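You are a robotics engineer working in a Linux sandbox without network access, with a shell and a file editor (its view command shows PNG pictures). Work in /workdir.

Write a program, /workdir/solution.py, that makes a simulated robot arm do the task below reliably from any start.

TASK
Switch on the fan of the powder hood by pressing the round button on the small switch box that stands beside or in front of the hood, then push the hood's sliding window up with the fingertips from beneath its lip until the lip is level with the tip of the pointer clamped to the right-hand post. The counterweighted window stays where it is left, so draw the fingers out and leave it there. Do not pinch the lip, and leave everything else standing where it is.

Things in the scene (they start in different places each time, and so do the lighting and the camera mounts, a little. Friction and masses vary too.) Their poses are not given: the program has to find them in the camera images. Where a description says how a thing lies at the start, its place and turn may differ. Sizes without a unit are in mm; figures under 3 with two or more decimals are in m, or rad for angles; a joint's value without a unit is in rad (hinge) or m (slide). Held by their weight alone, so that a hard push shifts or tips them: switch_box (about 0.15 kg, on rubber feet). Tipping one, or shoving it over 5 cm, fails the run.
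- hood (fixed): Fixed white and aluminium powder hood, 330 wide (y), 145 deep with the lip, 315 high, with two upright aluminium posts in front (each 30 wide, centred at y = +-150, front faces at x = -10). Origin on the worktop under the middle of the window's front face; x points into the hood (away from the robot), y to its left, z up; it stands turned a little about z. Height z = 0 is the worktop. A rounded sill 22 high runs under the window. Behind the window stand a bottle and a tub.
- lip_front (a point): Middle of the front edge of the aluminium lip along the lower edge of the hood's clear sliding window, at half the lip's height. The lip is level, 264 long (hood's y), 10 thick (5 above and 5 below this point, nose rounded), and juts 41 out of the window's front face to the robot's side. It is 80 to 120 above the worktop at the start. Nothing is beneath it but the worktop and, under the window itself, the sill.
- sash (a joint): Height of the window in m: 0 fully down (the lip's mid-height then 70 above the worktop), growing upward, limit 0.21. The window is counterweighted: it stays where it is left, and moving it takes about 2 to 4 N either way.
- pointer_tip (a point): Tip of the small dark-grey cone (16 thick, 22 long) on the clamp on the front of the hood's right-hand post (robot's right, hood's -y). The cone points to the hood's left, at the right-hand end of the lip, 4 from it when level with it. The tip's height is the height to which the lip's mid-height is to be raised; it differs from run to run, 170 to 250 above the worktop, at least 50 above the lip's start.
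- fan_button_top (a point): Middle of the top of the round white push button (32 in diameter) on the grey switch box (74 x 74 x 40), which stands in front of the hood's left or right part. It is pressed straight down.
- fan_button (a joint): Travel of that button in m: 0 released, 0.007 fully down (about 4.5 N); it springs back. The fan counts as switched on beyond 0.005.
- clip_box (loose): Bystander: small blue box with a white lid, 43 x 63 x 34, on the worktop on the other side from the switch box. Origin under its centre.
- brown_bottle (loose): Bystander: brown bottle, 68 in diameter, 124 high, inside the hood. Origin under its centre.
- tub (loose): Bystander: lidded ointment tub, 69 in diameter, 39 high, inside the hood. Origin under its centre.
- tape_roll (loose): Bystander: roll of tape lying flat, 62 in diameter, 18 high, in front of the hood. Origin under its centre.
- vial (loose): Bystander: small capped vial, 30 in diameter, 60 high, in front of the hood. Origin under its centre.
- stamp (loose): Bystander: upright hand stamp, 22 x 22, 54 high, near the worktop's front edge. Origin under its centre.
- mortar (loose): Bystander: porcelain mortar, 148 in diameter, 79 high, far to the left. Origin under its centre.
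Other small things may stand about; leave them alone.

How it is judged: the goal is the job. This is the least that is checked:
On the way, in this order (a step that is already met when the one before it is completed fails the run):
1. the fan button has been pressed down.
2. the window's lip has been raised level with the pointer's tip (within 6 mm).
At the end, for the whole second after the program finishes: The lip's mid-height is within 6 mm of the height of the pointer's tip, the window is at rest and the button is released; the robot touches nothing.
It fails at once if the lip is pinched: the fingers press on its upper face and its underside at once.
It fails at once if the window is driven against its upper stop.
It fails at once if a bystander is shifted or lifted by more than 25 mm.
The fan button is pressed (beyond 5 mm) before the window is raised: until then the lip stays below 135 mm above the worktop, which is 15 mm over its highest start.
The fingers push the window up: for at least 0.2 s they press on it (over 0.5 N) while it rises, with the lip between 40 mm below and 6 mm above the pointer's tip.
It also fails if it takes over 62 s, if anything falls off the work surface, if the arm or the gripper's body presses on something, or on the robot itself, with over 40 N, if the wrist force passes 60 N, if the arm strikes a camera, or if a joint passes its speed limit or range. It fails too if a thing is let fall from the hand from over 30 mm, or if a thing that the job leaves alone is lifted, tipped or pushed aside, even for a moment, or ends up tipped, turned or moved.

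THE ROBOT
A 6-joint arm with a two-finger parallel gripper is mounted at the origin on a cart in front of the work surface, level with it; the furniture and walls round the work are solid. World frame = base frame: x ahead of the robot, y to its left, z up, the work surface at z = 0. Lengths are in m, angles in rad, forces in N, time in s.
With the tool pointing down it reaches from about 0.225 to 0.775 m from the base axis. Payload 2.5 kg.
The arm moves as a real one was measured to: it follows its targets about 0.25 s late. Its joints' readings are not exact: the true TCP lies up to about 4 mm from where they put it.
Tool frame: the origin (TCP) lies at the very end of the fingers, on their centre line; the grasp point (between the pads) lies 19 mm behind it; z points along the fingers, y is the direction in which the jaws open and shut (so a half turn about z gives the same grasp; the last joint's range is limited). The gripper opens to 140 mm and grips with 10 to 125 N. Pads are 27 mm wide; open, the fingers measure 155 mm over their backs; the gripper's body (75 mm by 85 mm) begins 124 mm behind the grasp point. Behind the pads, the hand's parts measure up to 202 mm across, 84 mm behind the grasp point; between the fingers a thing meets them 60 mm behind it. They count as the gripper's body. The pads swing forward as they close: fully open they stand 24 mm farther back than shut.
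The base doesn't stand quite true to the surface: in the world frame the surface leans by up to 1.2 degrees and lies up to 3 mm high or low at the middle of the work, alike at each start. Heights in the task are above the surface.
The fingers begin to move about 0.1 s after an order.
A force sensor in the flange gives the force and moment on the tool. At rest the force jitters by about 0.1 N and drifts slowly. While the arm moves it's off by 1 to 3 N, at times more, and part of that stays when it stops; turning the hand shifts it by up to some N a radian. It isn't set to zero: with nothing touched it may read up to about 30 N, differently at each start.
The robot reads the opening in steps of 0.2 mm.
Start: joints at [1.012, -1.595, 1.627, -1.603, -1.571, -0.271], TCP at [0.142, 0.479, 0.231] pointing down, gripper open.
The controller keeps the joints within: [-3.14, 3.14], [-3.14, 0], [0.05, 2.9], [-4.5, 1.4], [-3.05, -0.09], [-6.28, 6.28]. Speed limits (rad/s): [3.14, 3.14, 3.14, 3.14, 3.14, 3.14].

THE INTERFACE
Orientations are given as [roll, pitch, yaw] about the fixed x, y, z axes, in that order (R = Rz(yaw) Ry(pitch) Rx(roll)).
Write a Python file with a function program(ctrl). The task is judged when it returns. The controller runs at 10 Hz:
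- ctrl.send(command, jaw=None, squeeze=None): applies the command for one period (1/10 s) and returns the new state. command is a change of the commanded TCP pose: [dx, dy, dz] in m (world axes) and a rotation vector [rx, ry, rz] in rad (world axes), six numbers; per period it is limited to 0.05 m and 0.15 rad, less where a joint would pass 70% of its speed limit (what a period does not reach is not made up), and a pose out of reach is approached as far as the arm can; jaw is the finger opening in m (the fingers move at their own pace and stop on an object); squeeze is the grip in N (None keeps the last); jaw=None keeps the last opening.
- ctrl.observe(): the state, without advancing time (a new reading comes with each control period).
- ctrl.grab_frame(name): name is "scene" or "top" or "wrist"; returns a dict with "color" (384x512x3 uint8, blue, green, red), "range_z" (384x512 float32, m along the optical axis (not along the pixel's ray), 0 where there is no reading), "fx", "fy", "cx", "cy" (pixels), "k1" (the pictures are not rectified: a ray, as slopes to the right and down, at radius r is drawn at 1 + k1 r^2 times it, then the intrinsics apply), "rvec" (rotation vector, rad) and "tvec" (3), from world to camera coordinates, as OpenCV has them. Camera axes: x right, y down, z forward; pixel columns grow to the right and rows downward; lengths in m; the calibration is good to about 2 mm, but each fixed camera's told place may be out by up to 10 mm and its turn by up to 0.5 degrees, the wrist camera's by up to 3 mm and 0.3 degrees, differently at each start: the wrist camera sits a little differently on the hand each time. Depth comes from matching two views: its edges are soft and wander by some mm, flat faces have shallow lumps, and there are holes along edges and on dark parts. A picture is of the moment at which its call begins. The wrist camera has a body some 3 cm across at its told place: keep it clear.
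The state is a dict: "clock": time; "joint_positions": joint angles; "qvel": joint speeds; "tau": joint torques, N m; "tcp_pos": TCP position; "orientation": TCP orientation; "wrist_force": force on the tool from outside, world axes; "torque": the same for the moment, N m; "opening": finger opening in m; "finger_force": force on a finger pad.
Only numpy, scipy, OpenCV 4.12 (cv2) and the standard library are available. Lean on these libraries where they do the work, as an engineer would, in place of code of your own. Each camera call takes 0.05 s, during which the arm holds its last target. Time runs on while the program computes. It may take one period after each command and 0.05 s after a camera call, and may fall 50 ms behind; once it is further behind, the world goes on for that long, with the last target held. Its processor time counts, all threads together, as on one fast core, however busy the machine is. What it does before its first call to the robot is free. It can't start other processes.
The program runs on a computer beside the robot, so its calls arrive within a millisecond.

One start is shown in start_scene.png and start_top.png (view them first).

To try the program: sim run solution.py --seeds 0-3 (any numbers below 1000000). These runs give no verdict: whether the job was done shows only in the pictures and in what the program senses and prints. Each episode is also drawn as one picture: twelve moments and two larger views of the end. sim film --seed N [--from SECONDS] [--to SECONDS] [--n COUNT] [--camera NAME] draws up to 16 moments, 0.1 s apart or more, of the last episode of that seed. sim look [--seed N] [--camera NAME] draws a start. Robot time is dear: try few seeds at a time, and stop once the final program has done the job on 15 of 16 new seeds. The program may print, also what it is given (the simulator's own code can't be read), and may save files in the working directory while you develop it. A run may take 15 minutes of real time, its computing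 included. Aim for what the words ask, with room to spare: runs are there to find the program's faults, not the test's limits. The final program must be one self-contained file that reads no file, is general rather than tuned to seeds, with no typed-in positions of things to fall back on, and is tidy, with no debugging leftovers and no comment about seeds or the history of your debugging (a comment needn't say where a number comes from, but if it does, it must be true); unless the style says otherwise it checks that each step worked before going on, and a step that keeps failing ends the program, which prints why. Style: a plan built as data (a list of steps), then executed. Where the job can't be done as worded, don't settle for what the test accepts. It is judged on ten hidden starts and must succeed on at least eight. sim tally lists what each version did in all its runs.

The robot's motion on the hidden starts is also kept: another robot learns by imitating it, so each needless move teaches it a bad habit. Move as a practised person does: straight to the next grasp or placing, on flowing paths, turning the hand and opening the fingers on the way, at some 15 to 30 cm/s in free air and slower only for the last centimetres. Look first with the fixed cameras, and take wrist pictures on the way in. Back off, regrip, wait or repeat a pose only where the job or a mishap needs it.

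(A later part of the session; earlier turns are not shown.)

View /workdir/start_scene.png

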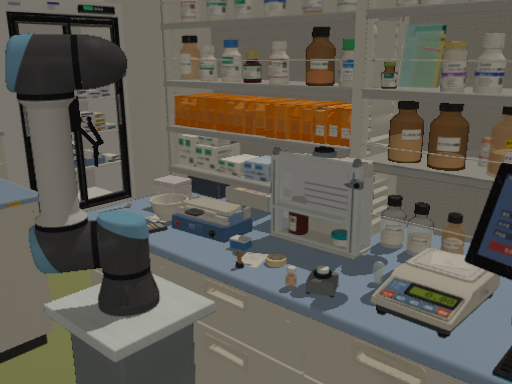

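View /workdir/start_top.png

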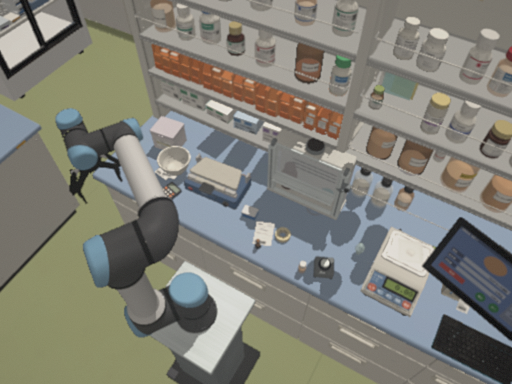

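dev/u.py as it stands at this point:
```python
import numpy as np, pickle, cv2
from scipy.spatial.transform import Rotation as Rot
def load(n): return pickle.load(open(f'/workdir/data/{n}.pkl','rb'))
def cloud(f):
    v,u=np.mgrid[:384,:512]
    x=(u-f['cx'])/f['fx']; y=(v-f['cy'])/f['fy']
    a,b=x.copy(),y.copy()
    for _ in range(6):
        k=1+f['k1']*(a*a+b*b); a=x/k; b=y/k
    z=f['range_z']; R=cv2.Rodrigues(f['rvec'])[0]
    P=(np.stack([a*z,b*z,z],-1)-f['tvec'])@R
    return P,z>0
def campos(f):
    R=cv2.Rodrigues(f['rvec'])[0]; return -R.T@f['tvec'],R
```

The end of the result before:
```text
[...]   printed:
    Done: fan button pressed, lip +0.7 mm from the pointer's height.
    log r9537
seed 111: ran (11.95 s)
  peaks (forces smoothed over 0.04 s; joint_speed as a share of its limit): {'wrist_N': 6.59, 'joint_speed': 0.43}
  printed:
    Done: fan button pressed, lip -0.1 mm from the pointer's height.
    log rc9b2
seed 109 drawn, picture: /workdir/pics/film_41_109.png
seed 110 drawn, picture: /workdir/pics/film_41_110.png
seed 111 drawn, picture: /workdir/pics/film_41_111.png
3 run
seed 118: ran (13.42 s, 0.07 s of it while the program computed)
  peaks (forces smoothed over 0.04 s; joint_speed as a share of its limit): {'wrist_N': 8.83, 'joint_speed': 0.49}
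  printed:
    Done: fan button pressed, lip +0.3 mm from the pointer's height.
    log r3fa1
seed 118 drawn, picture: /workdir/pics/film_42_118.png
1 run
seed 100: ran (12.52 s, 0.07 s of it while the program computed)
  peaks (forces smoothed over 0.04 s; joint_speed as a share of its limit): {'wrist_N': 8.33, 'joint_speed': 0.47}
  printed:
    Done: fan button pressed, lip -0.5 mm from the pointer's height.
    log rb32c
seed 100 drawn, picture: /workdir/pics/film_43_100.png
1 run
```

```bash
cd /workdir; python3 dev/t2.py 0 raa3c r9537 rc9b2 r3fa1 rb32c; sim film --seed 111 --from 3.5 --to 11 --n 16 --camera wrist; sim film --seed 109 --from 3 --to 9.5 --n 12 --camera scene
```

View /workdir/pics/a.png

```text
raa3c button [ 0.473  -0.0028  0.0588] [0.4863 0.0108 0.0679] lip [ 0.5711 -0.1019  0.0888] [ 0.5718 -0.0997  0.0949] yaw -0.024 levels [0.1853 0.1889 0.1873 0.1867]
  press: first f 0.75 depth from first 0.0057 max f 1.99; est-touch -0.0010 lift f [0.8787 1.399  2.5909]
  gaps/goals ['68.5/160.2', '20.9/160.7', '0.4/160.8', '-0.6/155.7']
r9537 button [ 0.435  -0.3188  0.0649] [ 0.4557 -0.3161  0.0762] lip [ 0.5765 -0.1434  0.1172] [ 0.5822 -0.136   0.1241] yaw 0.014 levels [0.1765 0.1818 0.1805 0.1798]
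  press: first f 0.65 depth from first 0.0061 max f 1.97; est-touch 0.0003 lift f [1.1636 1.5277 2.1949]
  gaps/goals ['55.7/156.5', '18.6/157.4', '0.3/157.3', '-0.7/149.1']
rc9b2 button [ 0.4689 -0.2767  0.0635] [ 0.4719 -0.2633  0.072 ] lip [ 0.5519 -0.1603  0.1132] [ 0.552  -0.1491  0.1167] yaw 0.048 levels [0.2425 0.2393 0.2391 0.2388]
  press: first f 0.74 depth from first 0.0057 max f 1.98; est-touch -0.0023 lift f [0.8963 1.425  2.2275]
  gaps/goals ['73.8/214.7', '22.7/214.8', '1.0/215.3', '0.1/207.9']
r3fa1 button [ 0.5167 -0.4088  0.0731] [ 0.5263 -0.4074  0.074 ] lip [ 0.5745 -0.0852  0.0797] [ 0.5864 -0.0822  0.0859] yaw -0.046 levels [0.2182 0.2271 0.2277 0.2272]
  press: first f 0.60 depth from first 0.0063 max f 1.97; est-touch -0.0036 lift f [1.2058 1.572  3.0697]
  gaps/goals ['63.9/202.5', '18.0/203.1', '0.2/202.9', '-0.3/196.9']
rb32c button [ 0.4693 -0.3134  0.0709] [ 0.4785 -0.2983  0.0732] lip [ 0.5847 -0.1345  0.0962] [ 0.5803 -0.1233  0.0976] yaw -0.081 levels [0.2394 0.2371 0.2366 0.2369]
  press: first f 0.63 depth from first 0.0062 max f 1.97; est-touch -0.0023 lift f [1.0432 1.5674 2.8255]
  gaps/goals ['77.5/213.7', '24.8/213.9', '0.8/214.1', '0.5/206.1']
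picture: /workdir/pics/part_0_111.png
picture: /workdir/pics/part_1_109.png
```

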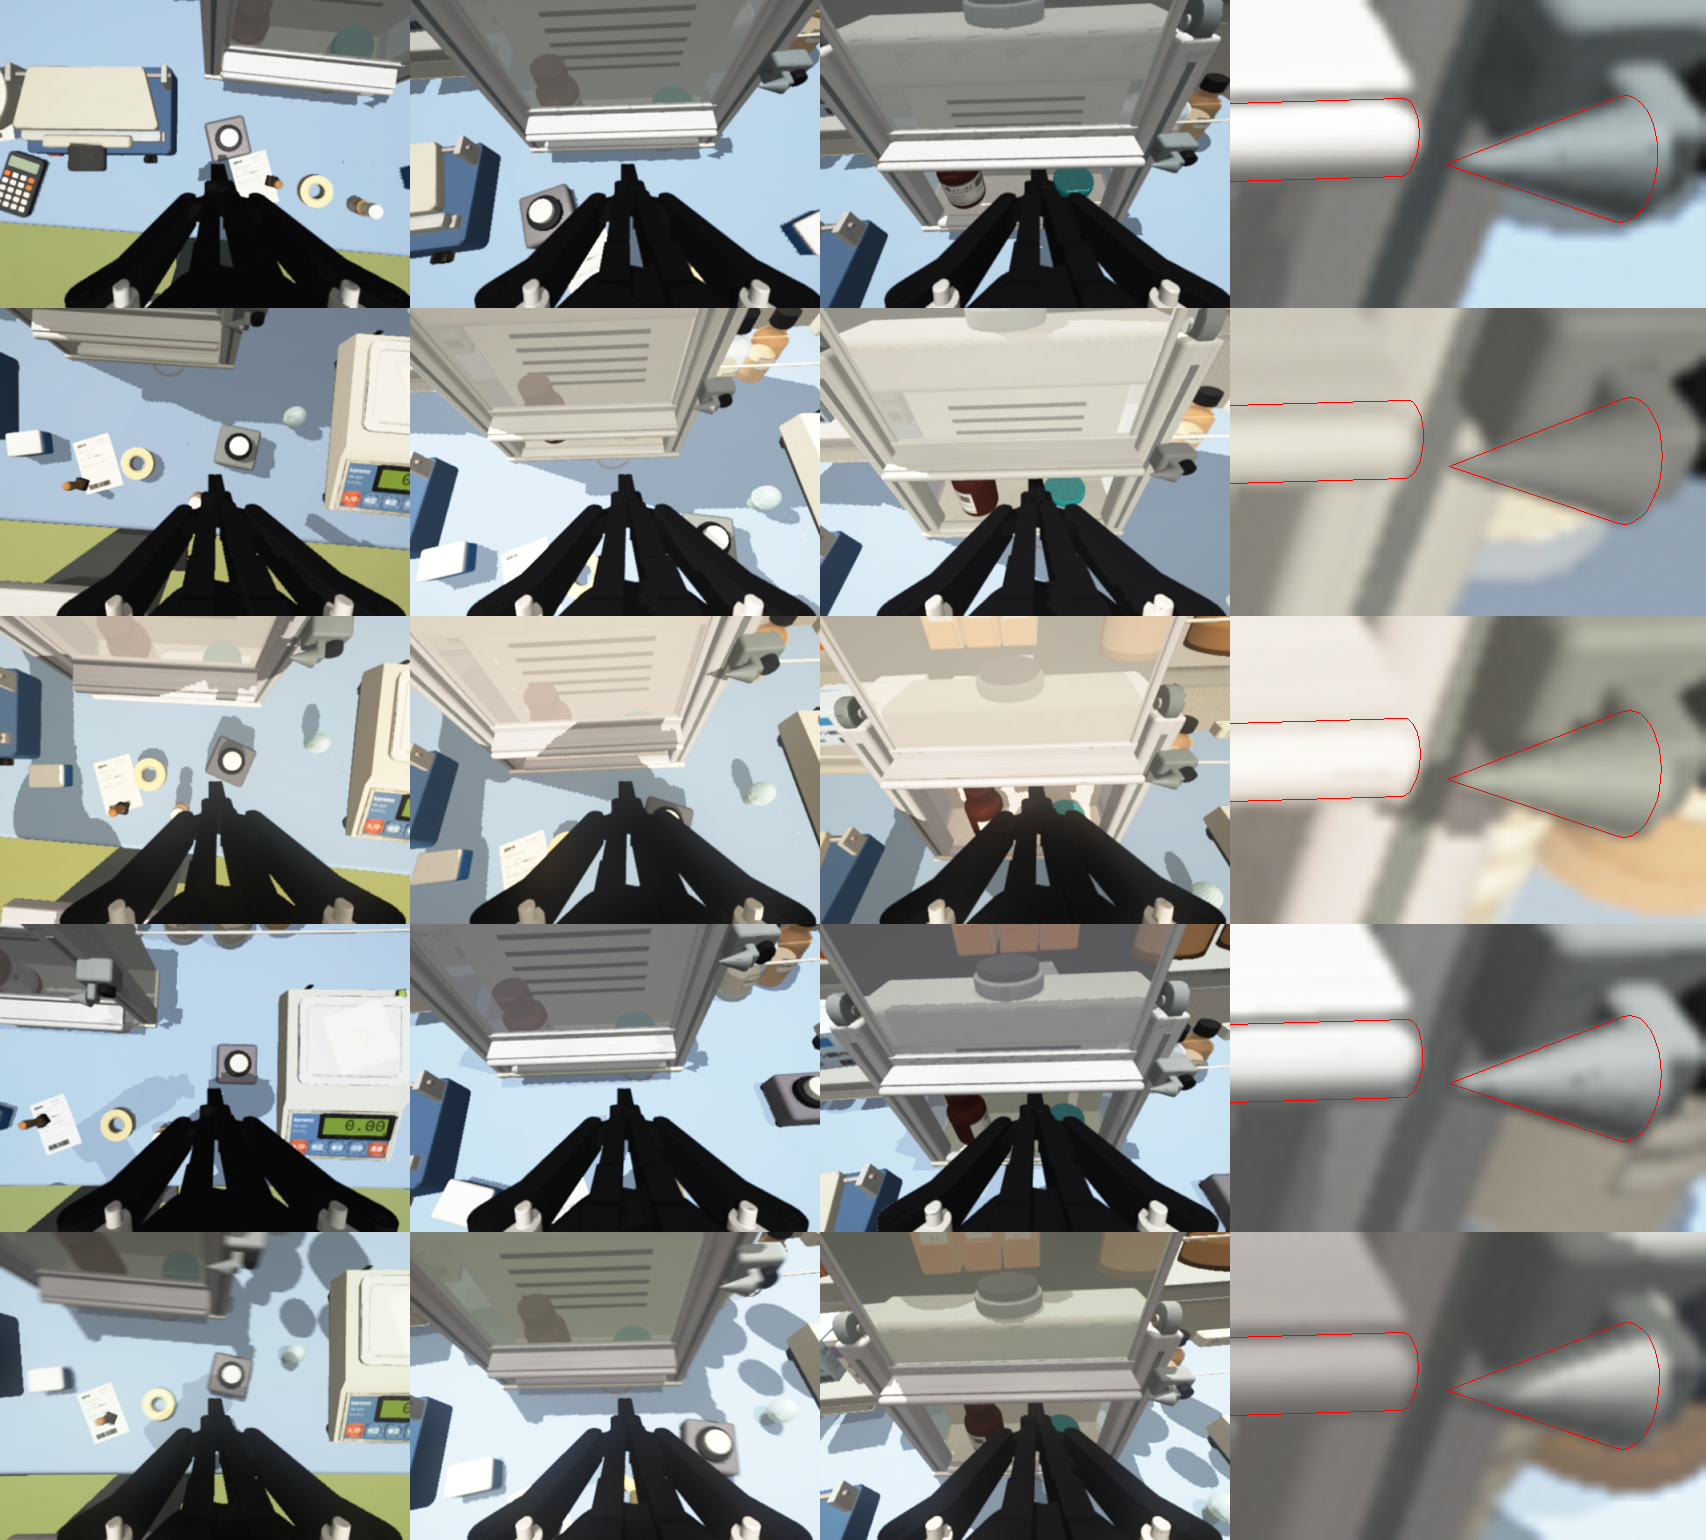

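View /workdir/pics/part_0_111.png

View /workdir/pics/part_1_109.png

```bash
cd /workdir; cat > dev/t5.py <<'E'
import sys; sys.path[:0]=['dev','.']
from u import load
import numpy as np, cv2
rows=[]
for n in sys.argv[1:]:
    L=load(n); a=[f for f in L['f'] if f[1]=='scene'][0][3]['color']; b=L['end']['color']; c=np.s_[150:320,210:400]
    rows.append(cv2.resize(np.vstack([a[c],b[c],np.clip(cv2.absdiff(a,b)[c].astype(int)*3,0,255).astype(np.uint8)]),None,fx=2,fy=2,interpolation=cv2.INTER_CUBIC))
cv2.imwrite('pics/b.png',np.hstack(rows))
E
python3 dev/t5.py raa3c r9537 rc9b2 r3fa1 rb32c; cat solution.py
```

View /workdir/pics/b.png

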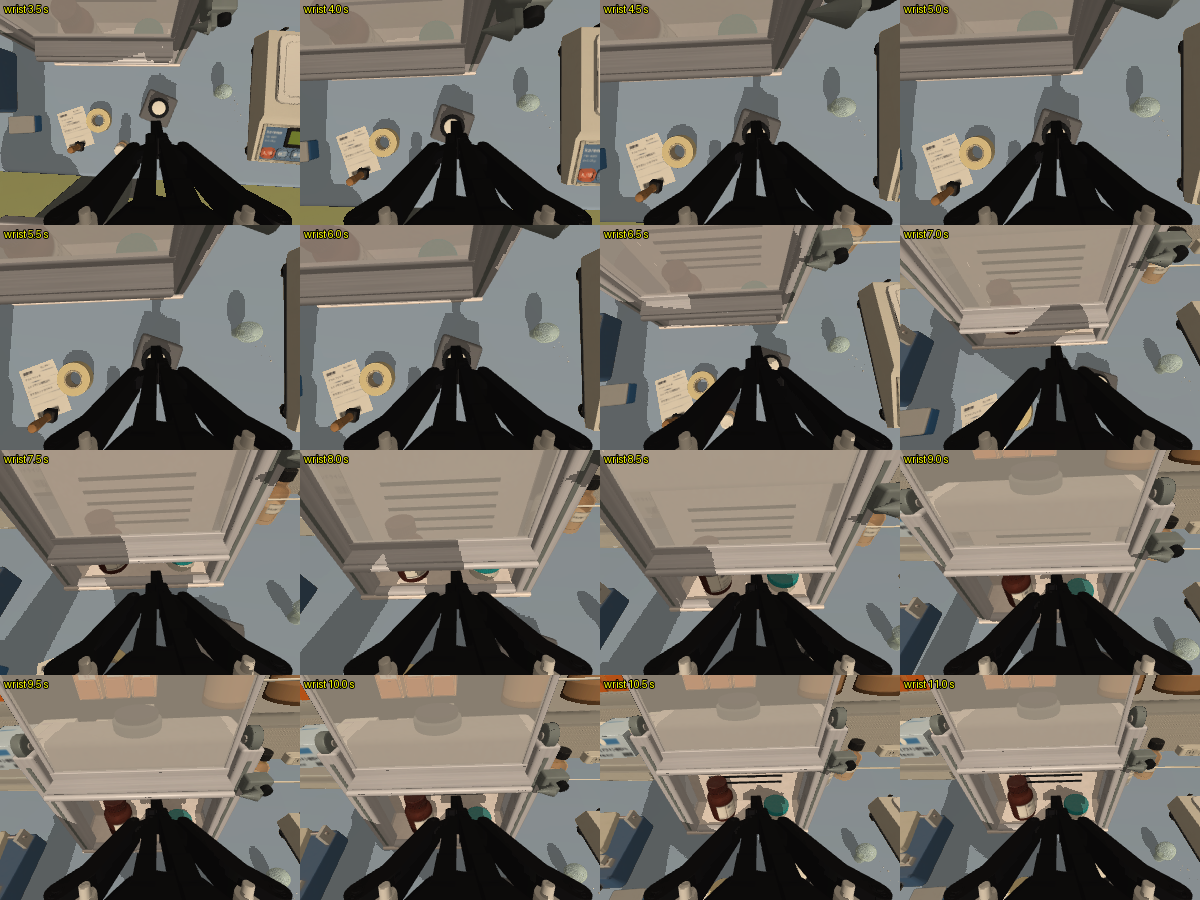

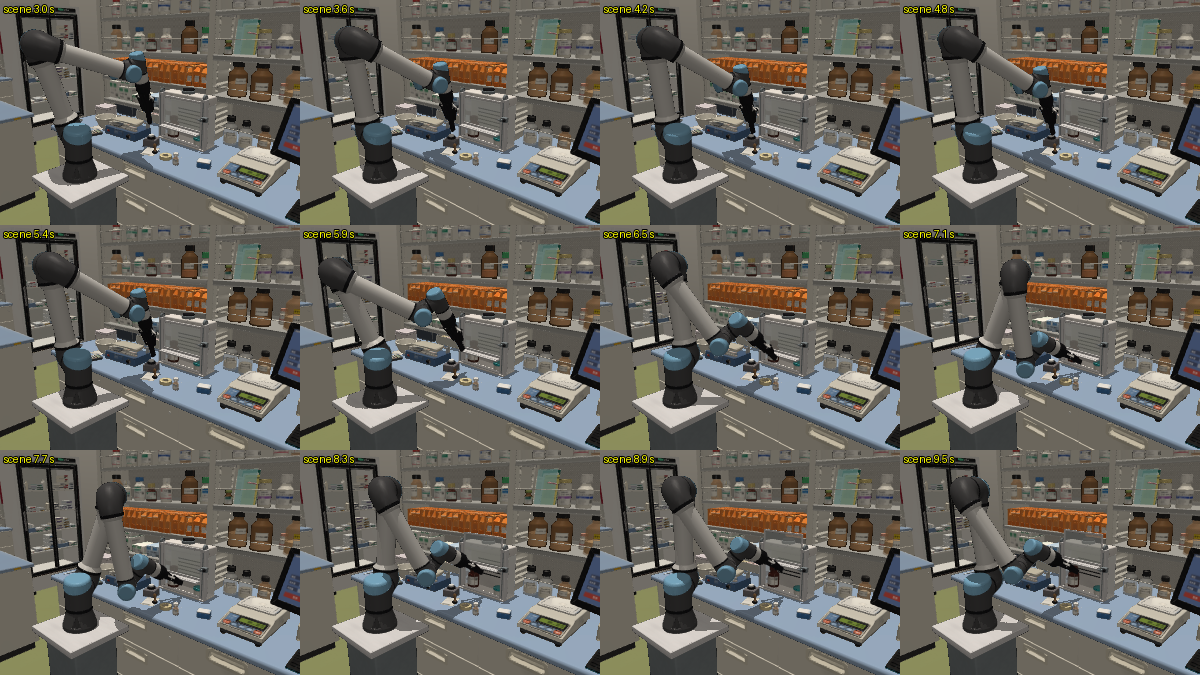

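```text
"""Switch on the powder hood's fan, then raise its window until the lip is level with the pointer.

The fixed cameras give the rough places of the hood and the button; wrist pictures taken on the
way in give the exact ones. All is done with the shut fingertips. The job is the list PLAN at the
end of the file. Units are m, rad, N and s.
"""

from contextlib import suppress
from dataclasses import dataclass
from functools import lru_cache
from typing import Callable, Optional

import cv2
import numpy as np
from scipy.interpolate import BPoly
from scipy.ndimage import maximum_filter
from scipy.optimize import least_squares
from scipy.spatial.transform import Rotation, Slerp

UP = np.array([0.0, 0.0, 1.0])

# Sizes of the things.
HOOD_WIDTH = 0.330
LIP_LENGTH = 0.264
LIP_JUT = 0.041
LIP_RADIUS = 0.005          # half the lip's thickness
POINTER_Y = -0.136          # the cone's tip, from the lip's middle
POINTER_LENGTH = 0.022
POINTER_RADIUS = 0.008
BUTTON_RADIUS = 0.016
BUTTON_HEIGHT = 0.063       # its top, above the worktop
PAD_HALF_WIDTH = 0.0135
HAND_LENGTH = 0.344         # from the wrist's centre to the TCP

# Motion.
PERIOD = 0.1
TRAVEL_SPEED = 0.27
TURN_RATE = 0.85
WRIST_ROOM = 0.30           # the wrist keeps this far from the base axis, or the elbow folds shut
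ACCELERATION = 0.6
GENTLE_ACCELERATION = 0.25  # close to a contact
BUMP_FORCE = 25.0

# Pressing the button.
PRESS_DIP = np.radians(75)  # fingers below level: keeps the wrist camera back from the hood
PRESS_ROOM = 0.05           # how far the wrist camera then reaches beyond the button
LOOK_DISTANCE = 0.10        # from here on the fingers hide the button from the wrist camera
CREEP_HEIGHT = 0.006        # the fingers creep from this height above the button
CREEP_SPEED = 0.013
PRESS_DEPTH = 0.0069        # just short of the button's stop, which the stiff arm would hit hard
PRESSED_DEPTH = 0.0055      # the least that is taken as switched on
TOUCH_FORCE = 0.3           # this and the next two as read on one pad
SPRING_PRELOAD = 0.6
SPRING_RATE = 220.0

# Raising the window.
PUSH_DIP = np.radians(30)   # keeps the hand's body above the things on the worktop
PUSH_X = 0.013              # the TCP's place behind the lip's front edge
PUSH_Y = -0.025             # a little to the right, so that the wrist camera sees the pointer
ENTRY_GAP = 0.012           # room between fingers and lip on the way in
LIFT_SPEED = 0.15
LIFT_RESERVE = 0.015        # stay this far short until the wrist camera has measured the rest
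ARM_SAG = 0.0006            # under the window's drag
LEVEL_AIM = 0.0025          # a lip that is lower than this is pushed on
LEVEL_LIMIT = 0.004
# How far the TCP lies below the lip's mid-height when the sloping fingers bear its nose.
CARRY_DROP = ((PAD_HALF_WIDTH + LIP_RADIUS + (PUSH_X - LIP_RADIUS) * np.sin(PUSH_DIP))
              / np.cos(PUSH_DIP))

TRIES = 3


class Trouble(Exception):
    """A step did not work; it may be tried again."""


class Bump(Exception):
    """The hand ran into something; it is not safe to go on."""


def require(condition, complaint):
    if not condition:
        raise Trouble(complaint)


def between(values, low, high):
    return (values > low) & (values < high)


# ---------------------------------------------------------------------------------- seeing

def camera_matrix(fx, fy, cx, cy):
    return np.array([[fx, 0, cx], [0, fy, cy], [0, 0, 1]])


@lru_cache(maxsize=None)
def pixel_rays(shape, fx, fy, cx, cy, k1):
    """The ray (x, y, 1) of each pixel of a camera."""
    pixels = np.indices(shape, np.float32)[::-1].reshape(2, -1).T.copy()
    slopes = cv2.undistortPoints(pixels, camera_matrix(fx, fy, cx, cy), np.array([k1, 0, 0, 0]))
    return cv2.convertPointsToHomogeneous(slopes).reshape(*shape, 3)


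class Picture:
    """A camera frame with its depth turned into world points."""

    def __init__(self, frame):
        self.color = frame["color"]
        self.lens = [frame[key] for key in ("fx", "fy", "cx", "cy", "k1")]
        self.turn = cv2.Rodrigues(frame["rvec"])[0]
        self.shift = frame["tvec"]
        depth = frame["range_z"]
        seen = pixel_rays(depth.shape, *self.lens) * depth[..., None]
        self.points = cv2.transform(seen, np.c_[self.turn.T, -self.turn.T @ self.shift])[depth > 0]

    def grey_on_plane(self, grid, size):
        """The grey picture redrawn on a plane; grid maps (column, row, 1) to world points."""
        matrix = camera_matrix(*self.lens[:4])
        grey = cv2.cvtColor(self.color, cv2.COLOR_BGR2GRAY)
        straight = cv2.undistort(grey, matrix, np.array([self.lens[4], 0, 0, 0]))
        homography = matrix @ (self.turn @ grid + np.outer(self.shift, UP))
        return cv2.warpPerspective(straight, homography, size,
                                   flags=cv2.INTER_LINEAR | cv2.WARP_INVERSE_MAP)


@dataclass
class Hood:
    """The hood's axes, set at the middle of the lip's front edge."""

    lip: np.ndarray
    axes: Rotation
    level: float                # the lip's world height once it is level with the pointer
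    pointer_seen: bool = False  # whether the picture behind this estimate showed the cone

    @property
    def yaw(self):
        return self.axes.as_euler("xyz")[2]

    @property
    def gap(self):
        """How much higher the lip has to go."""
        return self.level - self.lip[2]

    def local(self, points):
        return (points - self.lip) @ self.axes.as_matrix()

    def world(self, x, y, z):
        return self.lip + self.axes.apply([x, y, z])


def fit_linear(inputs, values, tolerances, what):
    """Slopes and offset of values over inputs, shedding outliers at ever finer tolerances."""
    require(len(values) > 100, f"{what} is not in sight")
    design = np.c_[inputs, np.ones(len(values))]
    errors = values - np.median(values)
    for tolerance in tolerances:
        near = abs(errors) < tolerance
        require(near.mean() > 0.3, f"{what} does not look flat")
        fit = np.linalg.lstsq(design[near], values[near], rcond=None)[0]
        errors = values - design @ fit
    return fit


def height_over(worktop, points):
    return points[:, 2] - points[:, :2] @ worktop[:2] - worktop[2]


def within_reach(points):
    """The points over the work surface that the arm could get to."""
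    x, y, z = points.T
    return points[(x > 0.25) & (np.hypot(x, y) < 0.8) & between(z, -0.04, 0.35)]


def find_worktop(picture):
    points = within_reach(picture.points)
    low = points[points[:, 2] < 0.04]
    return fit_linear(low[:, :2], low[:, 2], (0.015, 0.008, 0.004, 0.004), "the worktop")


def find_hood(picture, worktop):
    """The hood in a fixed camera's picture: the best upright, hood-wide face with a lip."""
    points = within_reach(picture.points)
    heights = height_over(worktop, points)
    band = between(heights, 0.15, 0.29)
    require(band.sum() > 300, "the hood is not in sight")

    cell = 0.005
    faces = []
    for yaw in np.radians(np.arange(-20, 21)):
        turned = Rotation.from_euler("z", -yaw).apply(points[band])
        votes, xs, ys = np.histogram2d(turned[:, 0], turned[:, 1], (160, 320),
                                       ((0, 0.8), (-0.8, 0.8)))
        votes = cv2.blur(votes, (round(HOOD_WIDTH / cell), 2))
        i, j = np.unravel_index(votes.argmax(), votes.shape)
        faces.append((votes[i, j], yaw, xs[i], ys[j]))
    _, yaw, face_x, face_y = max(faces)

    axes = Rotation.from_euler("z", yaw)
    x, y, _ = (axes.inv().apply(points) - [face_x, face_y, 0]).T
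    face = band & between(x, -0.016, 0.008) & (abs(y) < 0.7 * HOOD_WIDTH)
    right, left = np.percentile(y[face], [2, 98])
    require(abs(left - right - HOOD_WIDTH) < 0.06, "no face as wide as the hood's is in sight")
    middle = (left + right) / 2
    y -= middle

    lip = between(x, -0.037, -0.013) & (abs(y) < 0.1) & between(heights, 0.06, 0.15)
    clamp = between(x, -0.07, -0.026) & between(y, -0.2, -0.12) & between(heights, 0.15, 0.28)
    require(lip.sum() > 30, "the lip is not in sight")
    require(clamp.sum() > 5, "the pointer's clamp is not in sight")
    front = axes.apply([face_x - LIP_JUT, face_y + middle, 0])
    floor = worktop @ [*front[:2], 1]
    return Hood(front + (floor + np.median(heights[lip]) - LIP_RADIUS) * UP, axes,
                floor + np.median(heights[clamp]))


def find_button(picture, worktop, hood):
    """The button in a fixed camera's picture: a bright disc on a dark, free-standing box."""
    cell = 0.002
    flat = np.c_[hood.axes.as_matrix()[:2, :2] * cell, hood.world(-0.32, -0.5, 0)[:2]]
    grid = np.vstack([flat, worktop[:2] @ flat + (worktop[2] + BUTTON_HEIGHT) * UP])
    brightness = np.log(picture.grey_on_plane(grid, (190, 500)) + 10.0)
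    radius = np.hypot(*np.mgrid[-14:15, -14:15]) * cell
    disc = radius < 0.7 * BUTTON_RADIUS
    collar = between(radius, 1.1 * BUTTON_RADIUS, 1.6 * BUTTON_RADIUS)
    contrast = cv2.filter2D(brightness, -1, disc / disc.sum() - collar / collar.sum())
    peaks = np.argwhere((contrast == maximum_filter(contrast, 15)) & (contrast > 0.35))

    points = within_reach(picture.points)
    heights = height_over(worktop, points)
    for row, column in sorted(peaks, key=lambda peak: -contrast[tuple(peak)]):
        place = grid @ [column, row, 1]
        distance = np.hypot(*(points[:, :2] - place[:2]).T)
        top, box, beyond = (heights[between(distance, *ring)]
                            for ring in ((0, 0.012), (0, 0.032), (0.06, 0.075)))
        if (min(len(top), len(beyond)) > 5 and abs(np.median(top) - BUTTON_HEIGHT) < 0.016
                and np.mean(between(box, 0.028, 0.078)) > 0.7 and np.mean(beyond < 0.02) > 0.5):
            return place
    raise Trouble("the button is not in sight")


def measure_button(picture, guess):
    """The middle of the button's top in a wrist picture."""
    near = picture.points[np.hypot(*(picture.points[:, :2] - guess[:2]).T) < 0.06]
    near = near[abs(near[:, 2] - guess[2]) < 0.03]
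    centre = guess
    for radius in (0.035, 0.026, 0.021, 0.021):
        around = near[np.hypot(*(near[:, :2] - centre[:2]).T) < radius]
        require(len(around) > 100, "the wrist camera does not see the button")
        top = around[around[:, 2] > np.percentile(around[:, 2], 90) - 0.004]
        centre = np.r_[top[:, :2].mean(axis=0), np.median(top[:, 2])]
    radii = 2 * np.sqrt(np.linalg.eigvalsh(np.cov(top[:, :2].T)))
    require(np.all(abs(radii - BUTTON_RADIUS) < 0.004), "the button's top does not look round")
    return centre


def measure_pointer(local, guess):
    """The height of the cone's axis among points in the lip's frame; None if it is not seen."""
    x, y, z = local.T
    cone = local[between(x, -0.012, 0.007) & (abs(z - guess) < 0.035)
                 & between(y, POINTER_Y - 0.9 * POINTER_LENGTH, POINTER_Y)]
    if len(cone) < 80:
        return None

    def off_cone(tip):
        x, y, z = (cone - tip).T
        return np.hypot(x, z) + y * POINTER_RADIUS / POINTER_LENGTH

    start = [0, POINTER_Y, np.median(cone[:, 2]) - POINTER_RADIUS / 2]
    fit = least_squares(off_cone, start, loss="cauchy", f_scale=0.0007, max_nfev=30)
    sound = np.median(abs(fit.fun)) < 0.001 and np.all(abs(fit.x - start) < 0.006)
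    return fit.x[2] if sound else None


def measure_hood(picture, guess):
    """The hood in a wrist picture.

    The axes are fitted to the pane and the lip themselves, so that errors in the arm's and the
    camera's pose drop out of the height between lip and pointer.
    """
    local = guess.local(picture.points)
    x, y, z = local.T
    local = local[between(x, -0.04, 0.07) & (abs(y) < 0.2) & between(z, -0.03, 0.25)]
    x, y, z = local.T

    pane = local[(abs(x - LIP_JUT) < 0.025) & (abs(y) < 0.1) & (z > 0.035)][::4]
    skew, lean, pane_x = fit_linear(pane[:, 1:], pane[:, 0], (0.008, 0.003, 0.002), "the pane")
    strip = between(x - skew * y - lean * z - pane_x, -0.030, -0.015)
    top = local[strip & (abs(y) < 0.1)]
    slope, top_z = fit_linear(top[:, 1], top[:, 2], (0.008, 0.003, 0.002), "the lip")

    along = np.sort(y[strip & (abs(z - slope * y - top_z) < 0.002)])
    run = max(np.split(along, np.flatnonzero(np.diff(along) > 0.005) + 1), key=len)
    require(abs(np.ptp(run) - LIP_LENGTH) < 0.012, "the lip is not in sight from end to end")
    mid_y = (run[0] + run[-1]) / 2
    mid_z = slope * mid_y + top_z - LIP_RADIUS
    lip = np.array([skew * mid_y + lean * mid_z + pane_x - LIP_JUT, mid_y, mid_z])
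    turn, _ = Rotation.align_vectors([[1, -skew, -lean], [skew, 1, slope]], np.eye(3)[:2])

    hood = Hood(guess.world(*lip), guess.axes * turn, guess.level)
    gap = measure_pointer(turn.inv().apply(local - lip), hood.gap)
    if gap is not None:
        hood.level, hood.pointer_seen = hood.lip[2] + gap, True
    return hood


# ---------------------------------------------------------------------------------- moving

def hand_turn(yaw, dip):
    """Fingers pointing along yaw and dip below level, pads side by side, camera on top."""
    return Rotation.from_euler("xyz", [np.pi, dip - np.pi / 2, yaw])


def push_yaw(hood):
    """The hand's heading at the lip: square to it, or as near as leaves the wrist room."""
    tcp = hood.world(PUSH_X, PUSH_Y, 0)
    for yaw in hood.yaw + np.radians(np.arange(0, 21)):
        wrist = tcp - hand_turn(yaw, PUSH_DIP).apply(HAND_LENGTH * UP)
        if np.hypot(*wrist[:2]) > WRIST_ROOM:
            break
    return yaw


class Arm:
    """Keeps the commanded pose and leads it along smooth paths, with the fingers shut."""

    def __init__(self, ctrl):
        self.ctrl = ctrl
        self.state = ctrl.observe()
        self.take_pose_as_target()
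        self.velocity = np.zeros(3)
        self.usual_force = np.array(self.state["wrist_force"])

    @property
    def tcp(self):
        return self.state["tcp_pos"]

    @property
    def pad_force(self):
        return self.state["finger_force"]

    def take_pose_as_target(self):
        self.target = np.array(self.tcp)
        self.turn = Rotation.from_euler("xyz", self.state["orientation"])

    def look(self, camera="wrist"):
        return Picture(self.ctrl.grab_frame(camera))

    def step(self, target, turn=None):
        """Command a pose for one period; a sudden large force stops the arm where it is."""
        turn = self.turn if turn is None else turn
        shift = target - self.target
        self.state = self.ctrl.send(np.r_[shift, (turn * self.turn.inv()).as_rotvec()],
                                    jaw=0.0, squeeze=40)
        self.target, self.turn, self.velocity = target, turn, shift / PERIOD
        surprise = self.state["wrist_force"] - self.usual_force
        if np.linalg.norm(surprise) > BUMP_FORCE:
            self.ctrl.send(np.r_[self.tcp - target, 0, 0, 0])
            raise Bump(f"the hand met a force of {np.linalg.norm(surprise):.0f} N")
        self.usual_force += 0.1 * surprise

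    def catch_up(self, tolerance):
        """Let the lagging arm come within tolerance of its target."""
        target, turn = self.target, self.turn
        for waited in range(25):
            if np.linalg.norm(self.tcp - target) < tolerance:
                return
            if waited == 10:  # the controller has cut a command short: make up for it
                self.take_pose_as_target()
            self.step(target, turn)
        raise Trouble("the arm does not reach its target")

    def glide(self, controls, turn=None, end_speed=0.0, braking=ACCELERATION,
              wrist_speed=TRAVEL_SPEED):
        """Follow a Bezier curve that takes up the present velocity, turning on the way."""
        speed = np.linalg.norm(self.velocity)
        lead = [self.target + PERIOD * self.velocity] if speed > 0.05 else []
        curve = BPoly(np.array([self.target, *lead, *controls])[:, None], [0, 1])
        knots = np.linspace(0, 1, 200)
        path = curve(knots)
        pieces = np.linalg.norm(np.diff(path, axis=0), axis=1)
        covered = np.r_[0, np.cumsum(pieces)]
        length = covered[-1]
        if length < 1e-4:
            return
        turning = Slerp([0, 1], Rotation.concatenate([self.turn, self.turn if turn is None else turn]))
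        turns = turning(covered / length)
        wrist_path = path - turns.apply(HAND_LENGTH * UP)

        halfway = covered[:-1] + pieces / 2
        durations = np.max([
            pieces / TRAVEL_SPEED,
            pieces / np.sqrt(speed ** 2 + 2 * ACCELERATION * halfway),
            pieces / np.sqrt(end_speed ** 2 + 2 * braking * (length - halfway)),
            np.linalg.norm(np.diff(wrist_path, axis=0), axis=1) / wrist_speed,
            (turns[1:] * turns[:-1].inv()).magnitude() / TURN_RATE], axis=0)
        times = np.r_[0, np.cumsum(durations)]
        for moment in np.linspace(0, times[-1], int(np.ceil(times[-1] / PERIOD)) + 1)[1:]:
            self.step(curve(np.interp(moment, times, knots)),
                      turning(np.interp(moment, times, covered / length)))


# ---------------------------------------------------------------------------------- the job

@dataclass
class Job:
    """What the steps share."""

    arm: Arm
    hood: Optional[Hood] = None
    button: Optional[np.ndarray] = None
    touch_height: Optional[float] = None  # of the TCP, where it just meets the released button


def survey(job):
    views = [job.arm.look(camera) for camera in ("top", "scene")]
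    worktops = [find_worktop(view) for view in views]
    first, second = map(find_hood, views, worktops)
    require(np.linalg.norm(first.lip - second.lip) < 0.06, "the cameras disagree on the hood")
    job.hood = Hood((first.lip + second.lip) / 2,
                    Rotation.concatenate([first.axes, second.axes]).mean(),
                    (first.level + second.level) / 2)
    job.button = find_button(views[0], worktops[0], first)


def check_room_for_hand(job):
    x, y, _ = job.hood.local(job.button)
    require(x < -PRESS_ROOM or abs(y) > HOOD_WIDTH / 2 + 0.07,
            "the button is too close to the hood for the wrist camera to pass")


def reach_over_button(job):
    arm, hood = job.arm, job.hood
    turn = hand_turn(push_yaw(hood), PRESS_DIP)
    fingers = turn.apply([0, 0, 1])
    lookout = job.button - LOOK_DISTANCE * fingers
    # The path bows out round the arm's base but stays well in front of the hood.
    _, y, _ = hood.local((arm.target + lookout) / 2)
    bow = np.r_[hood.world(-0.16, y, 0)[:2], arm.target[2]]
    arm.glide([bow, lookout - 0.08 * fingers, lookout], turn, end_speed=0.2)


def check_button_in_sight(job):
    require(job.arm.state["opening"] < 0.003, "the fingers are not shut")
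    job.button = measure_button(job.arm.look(), job.button)


def rise_to_look_again(job):
    job.arm.glide([job.arm.target + 0.02 * UP,
                   job.button - job.arm.turn.apply([0, 0, 1.5 * LOOK_DISTANCE])])
    job.arm.catch_up(0.003)


def press_button(job):
    arm = job.arm
    # The fingertips' lower edge goes on the middle of the button.
    on_top = job.button + arm.turn.apply([PAD_HALF_WIDTH, 0, 0])
    start = on_top + CREEP_HEIGHT * UP
    arm.glide([start + 0.045 * UP, start + 0.025 * UP, start],
              end_speed=CREEP_SPEED, braking=GENTLE_ACCELERATION)
    last_free = arm.tcp[2]
    while arm.pad_force < TOUCH_FORCE:
        last_free = arm.tcp[2]
        require(last_free > on_top[2] - 0.008, "the fingers do not feel the button")
        arm.step(arm.target - CREEP_SPEED * PERIOD * UP)
    # The touch began between two readings; the spring's force tells where.
    sunk = (arm.pad_force - SPRING_PRELOAD) / SPRING_RATE
    job.touch_height = np.clip(arm.tcp[2] + sunk, arm.tcp[2], last_free)
    bottom = np.r_[arm.target[:2], job.touch_height - PRESS_DEPTH]
    for _ in range(8):
        arm.step(bottom)
        if arm.tcp[2] - bottom[2] < 0.0007:
            break


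def check_button_down(job):
    depth = job.touch_height - job.arm.tcp[2]
    require(depth > PRESSED_DEPTH, f"the button went down only {1000 * depth:.1f} mm")
    require(job.arm.pad_force > 2 * SPRING_PRELOAD, "the button's spring is not felt")


def swing_to_lip(job):
    arm, hood = job.arm, job.hood
    clear = np.r_[arm.target[:2], job.button[2] + 0.10]
    arm.glide([clear, hood.world(-0.09, PUSH_Y, 0.07), hood.world(-0.05, PUSH_Y, 0.015)],
              hand_turn(push_yaw(hood), PUSH_DIP + np.radians(14)), end_speed=0.13)


def check_lip_in_sight(job):
    require(job.arm.pad_force < TOUCH_FORCE, "the fingers are touching something")
    job.hood = measure_hood(job.arm.look(), job.hood)


def come_to_rest(job):
    job.arm.catch_up(0.001)


def slip_under_lip(job):
    arm, hood = job.arm, job.hood
    below = -CARRY_DROP - ENTRY_GAP
    arm.glide([hood.world(-0.018, PUSH_Y, below + 0.005), hood.world(PUSH_X, PUSH_Y, below)],
              hand_turn(push_yaw(hood), PUSH_DIP), braking=GENTLE_ACCELERATION, wrist_speed=0.22)
    arm.catch_up(0.012)


def check_fingers_under_lip(job):
    x, _, z = job.hood.local(job.arm.tcp)
    require(x > 0 and z < -CARRY_DROP, "the fingertips are not under the lip")
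    require(job.arm.pad_force < TOUCH_FORCE, "the fingers caught on the way in")


def back_away_from_lip(job):
    job.arm.glide([job.arm.target + job.hood.axes.apply([-0.05, 0, 0.015])])
    job.arm.catch_up(0.002)
    job.hood = measure_hood(job.arm.look(), job.hood)


def lift_goal(job):
    """The TCP's height at the end of the lift, as the latest picture has it."""
    if job.hood.pointer_seen and job.arm.pad_force > TOUCH_FORCE:
        return job.arm.tcp[2] + job.hood.gap + ARM_SAG
    return job.hood.level - CARRY_DROP - LIFT_RESERVE


def raise_lip(job):
    """Lift in one stroke, setting its end from wrist pictures taken while the lip is carried."""
    arm = job.arm
    goal, speed, since_look = lift_goal(job), 0.0, 0
    change = GENTLE_ACCELERATION * PERIOD
    while (left := goal - arm.target[2]) > 1e-4:
        can_stop_from = np.sqrt(change ** 2 / 4 + 2 * GENTLE_ACCELERATION * left) - change / 2
        speed = min(LIFT_SPEED, speed + change, can_stop_from)
        arm.step(arm.target + min(speed * PERIOD, left) * UP)
        since_look += 1
        if since_look >= 4 and arm.pad_force > TOUCH_FORCE and 0.01 < goal - arm.tcp[2] < 0.06:
            since_look = 0
            with suppress(Trouble):  # the check after the stroke looks again
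                job.hood = measure_hood(arm.look(), job.hood)
                if job.hood.pointer_seen:
                    goal = lift_goal(job)
    arm.catch_up(0.0014)


def check_level(job, tolerance):
    job.hood = measure_hood(job.arm.look(), job.hood)
    require(job.hood.pointer_seen, "the wrist camera does not see the pointer")
    require(-LEVEL_LIMIT < job.hood.gap < tolerance,
            f"the lip is {-1000 * job.hood.gap:+.1f} mm from the pointer's height")


def check_lip_raised(job):
    check_level(job, LEVEL_AIM)


def draw_fingers_out(job):
    x, y, _ = job.hood.local(job.arm.target)
    job.arm.glide([job.hood.world(min(x, -0.04), y, -CARRY_DROP - 0.006)])
    job.arm.catch_up(0.003)


def check_left_level(job):
    require(job.arm.pad_force < TOUCH_FORCE, "the fingers are touching something")
    check_level(job, LEVEL_LIMIT)


@dataclass(frozen=True)
class Step:
    """An action, the check that it worked, and what to do before the check is made again."""

    name: str
    act: Callable
    check: Callable
    retry: tuple


PLAN = [
    Step("find the hood and the button", survey, check_room_for_hand,
         retry=(survey,)),
    Step("reach over the button", reach_over_button, check_button_in_sight,
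         retry=(rise_to_look_again,)),
    Step("press the button", press_button, check_button_down,
         retry=(rise_to_look_again, check_button_in_sight, press_button)),
    Step("swing round to the lip", swing_to_lip, check_lip_in_sight,
         retry=(come_to_rest,)),
    Step("slip the fingertips under the lip", slip_under_lip, check_fingers_under_lip,
         retry=(back_away_from_lip, slip_under_lip)),
    Step("raise the lip to the pointer", raise_lip, check_lip_raised,
         retry=(raise_lip,)),
    Step("draw the fingers out", draw_fingers_out, check_left_level,
         retry=(come_to_rest,)),
]


def carry_out(step, job):
    """Do one step until its check passes; False if it keeps failing."""
    actions = (step.act,)
    for _ in range(TRIES):
        try:
            for action in (*actions, step.check):
                action(job)
            return True
        except Trouble as trouble:
            print(f"Could not {step.name}: {trouble}.")
            actions = step.retry
        except Bump as bump:
            print(f"Could not {step.name}: {bump}.")
            break
    return False


def program(ctrl):
    job = Job(Arm(ctrl))
    for step in PLAN:
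        if not carry_out(step, job):
            print("Stopped with the job unfinished.")
            return
    print(f"Done: fan button pressed, lip {-1000 * job.hood.gap:+.1f} mm from the pointer's height.")
```

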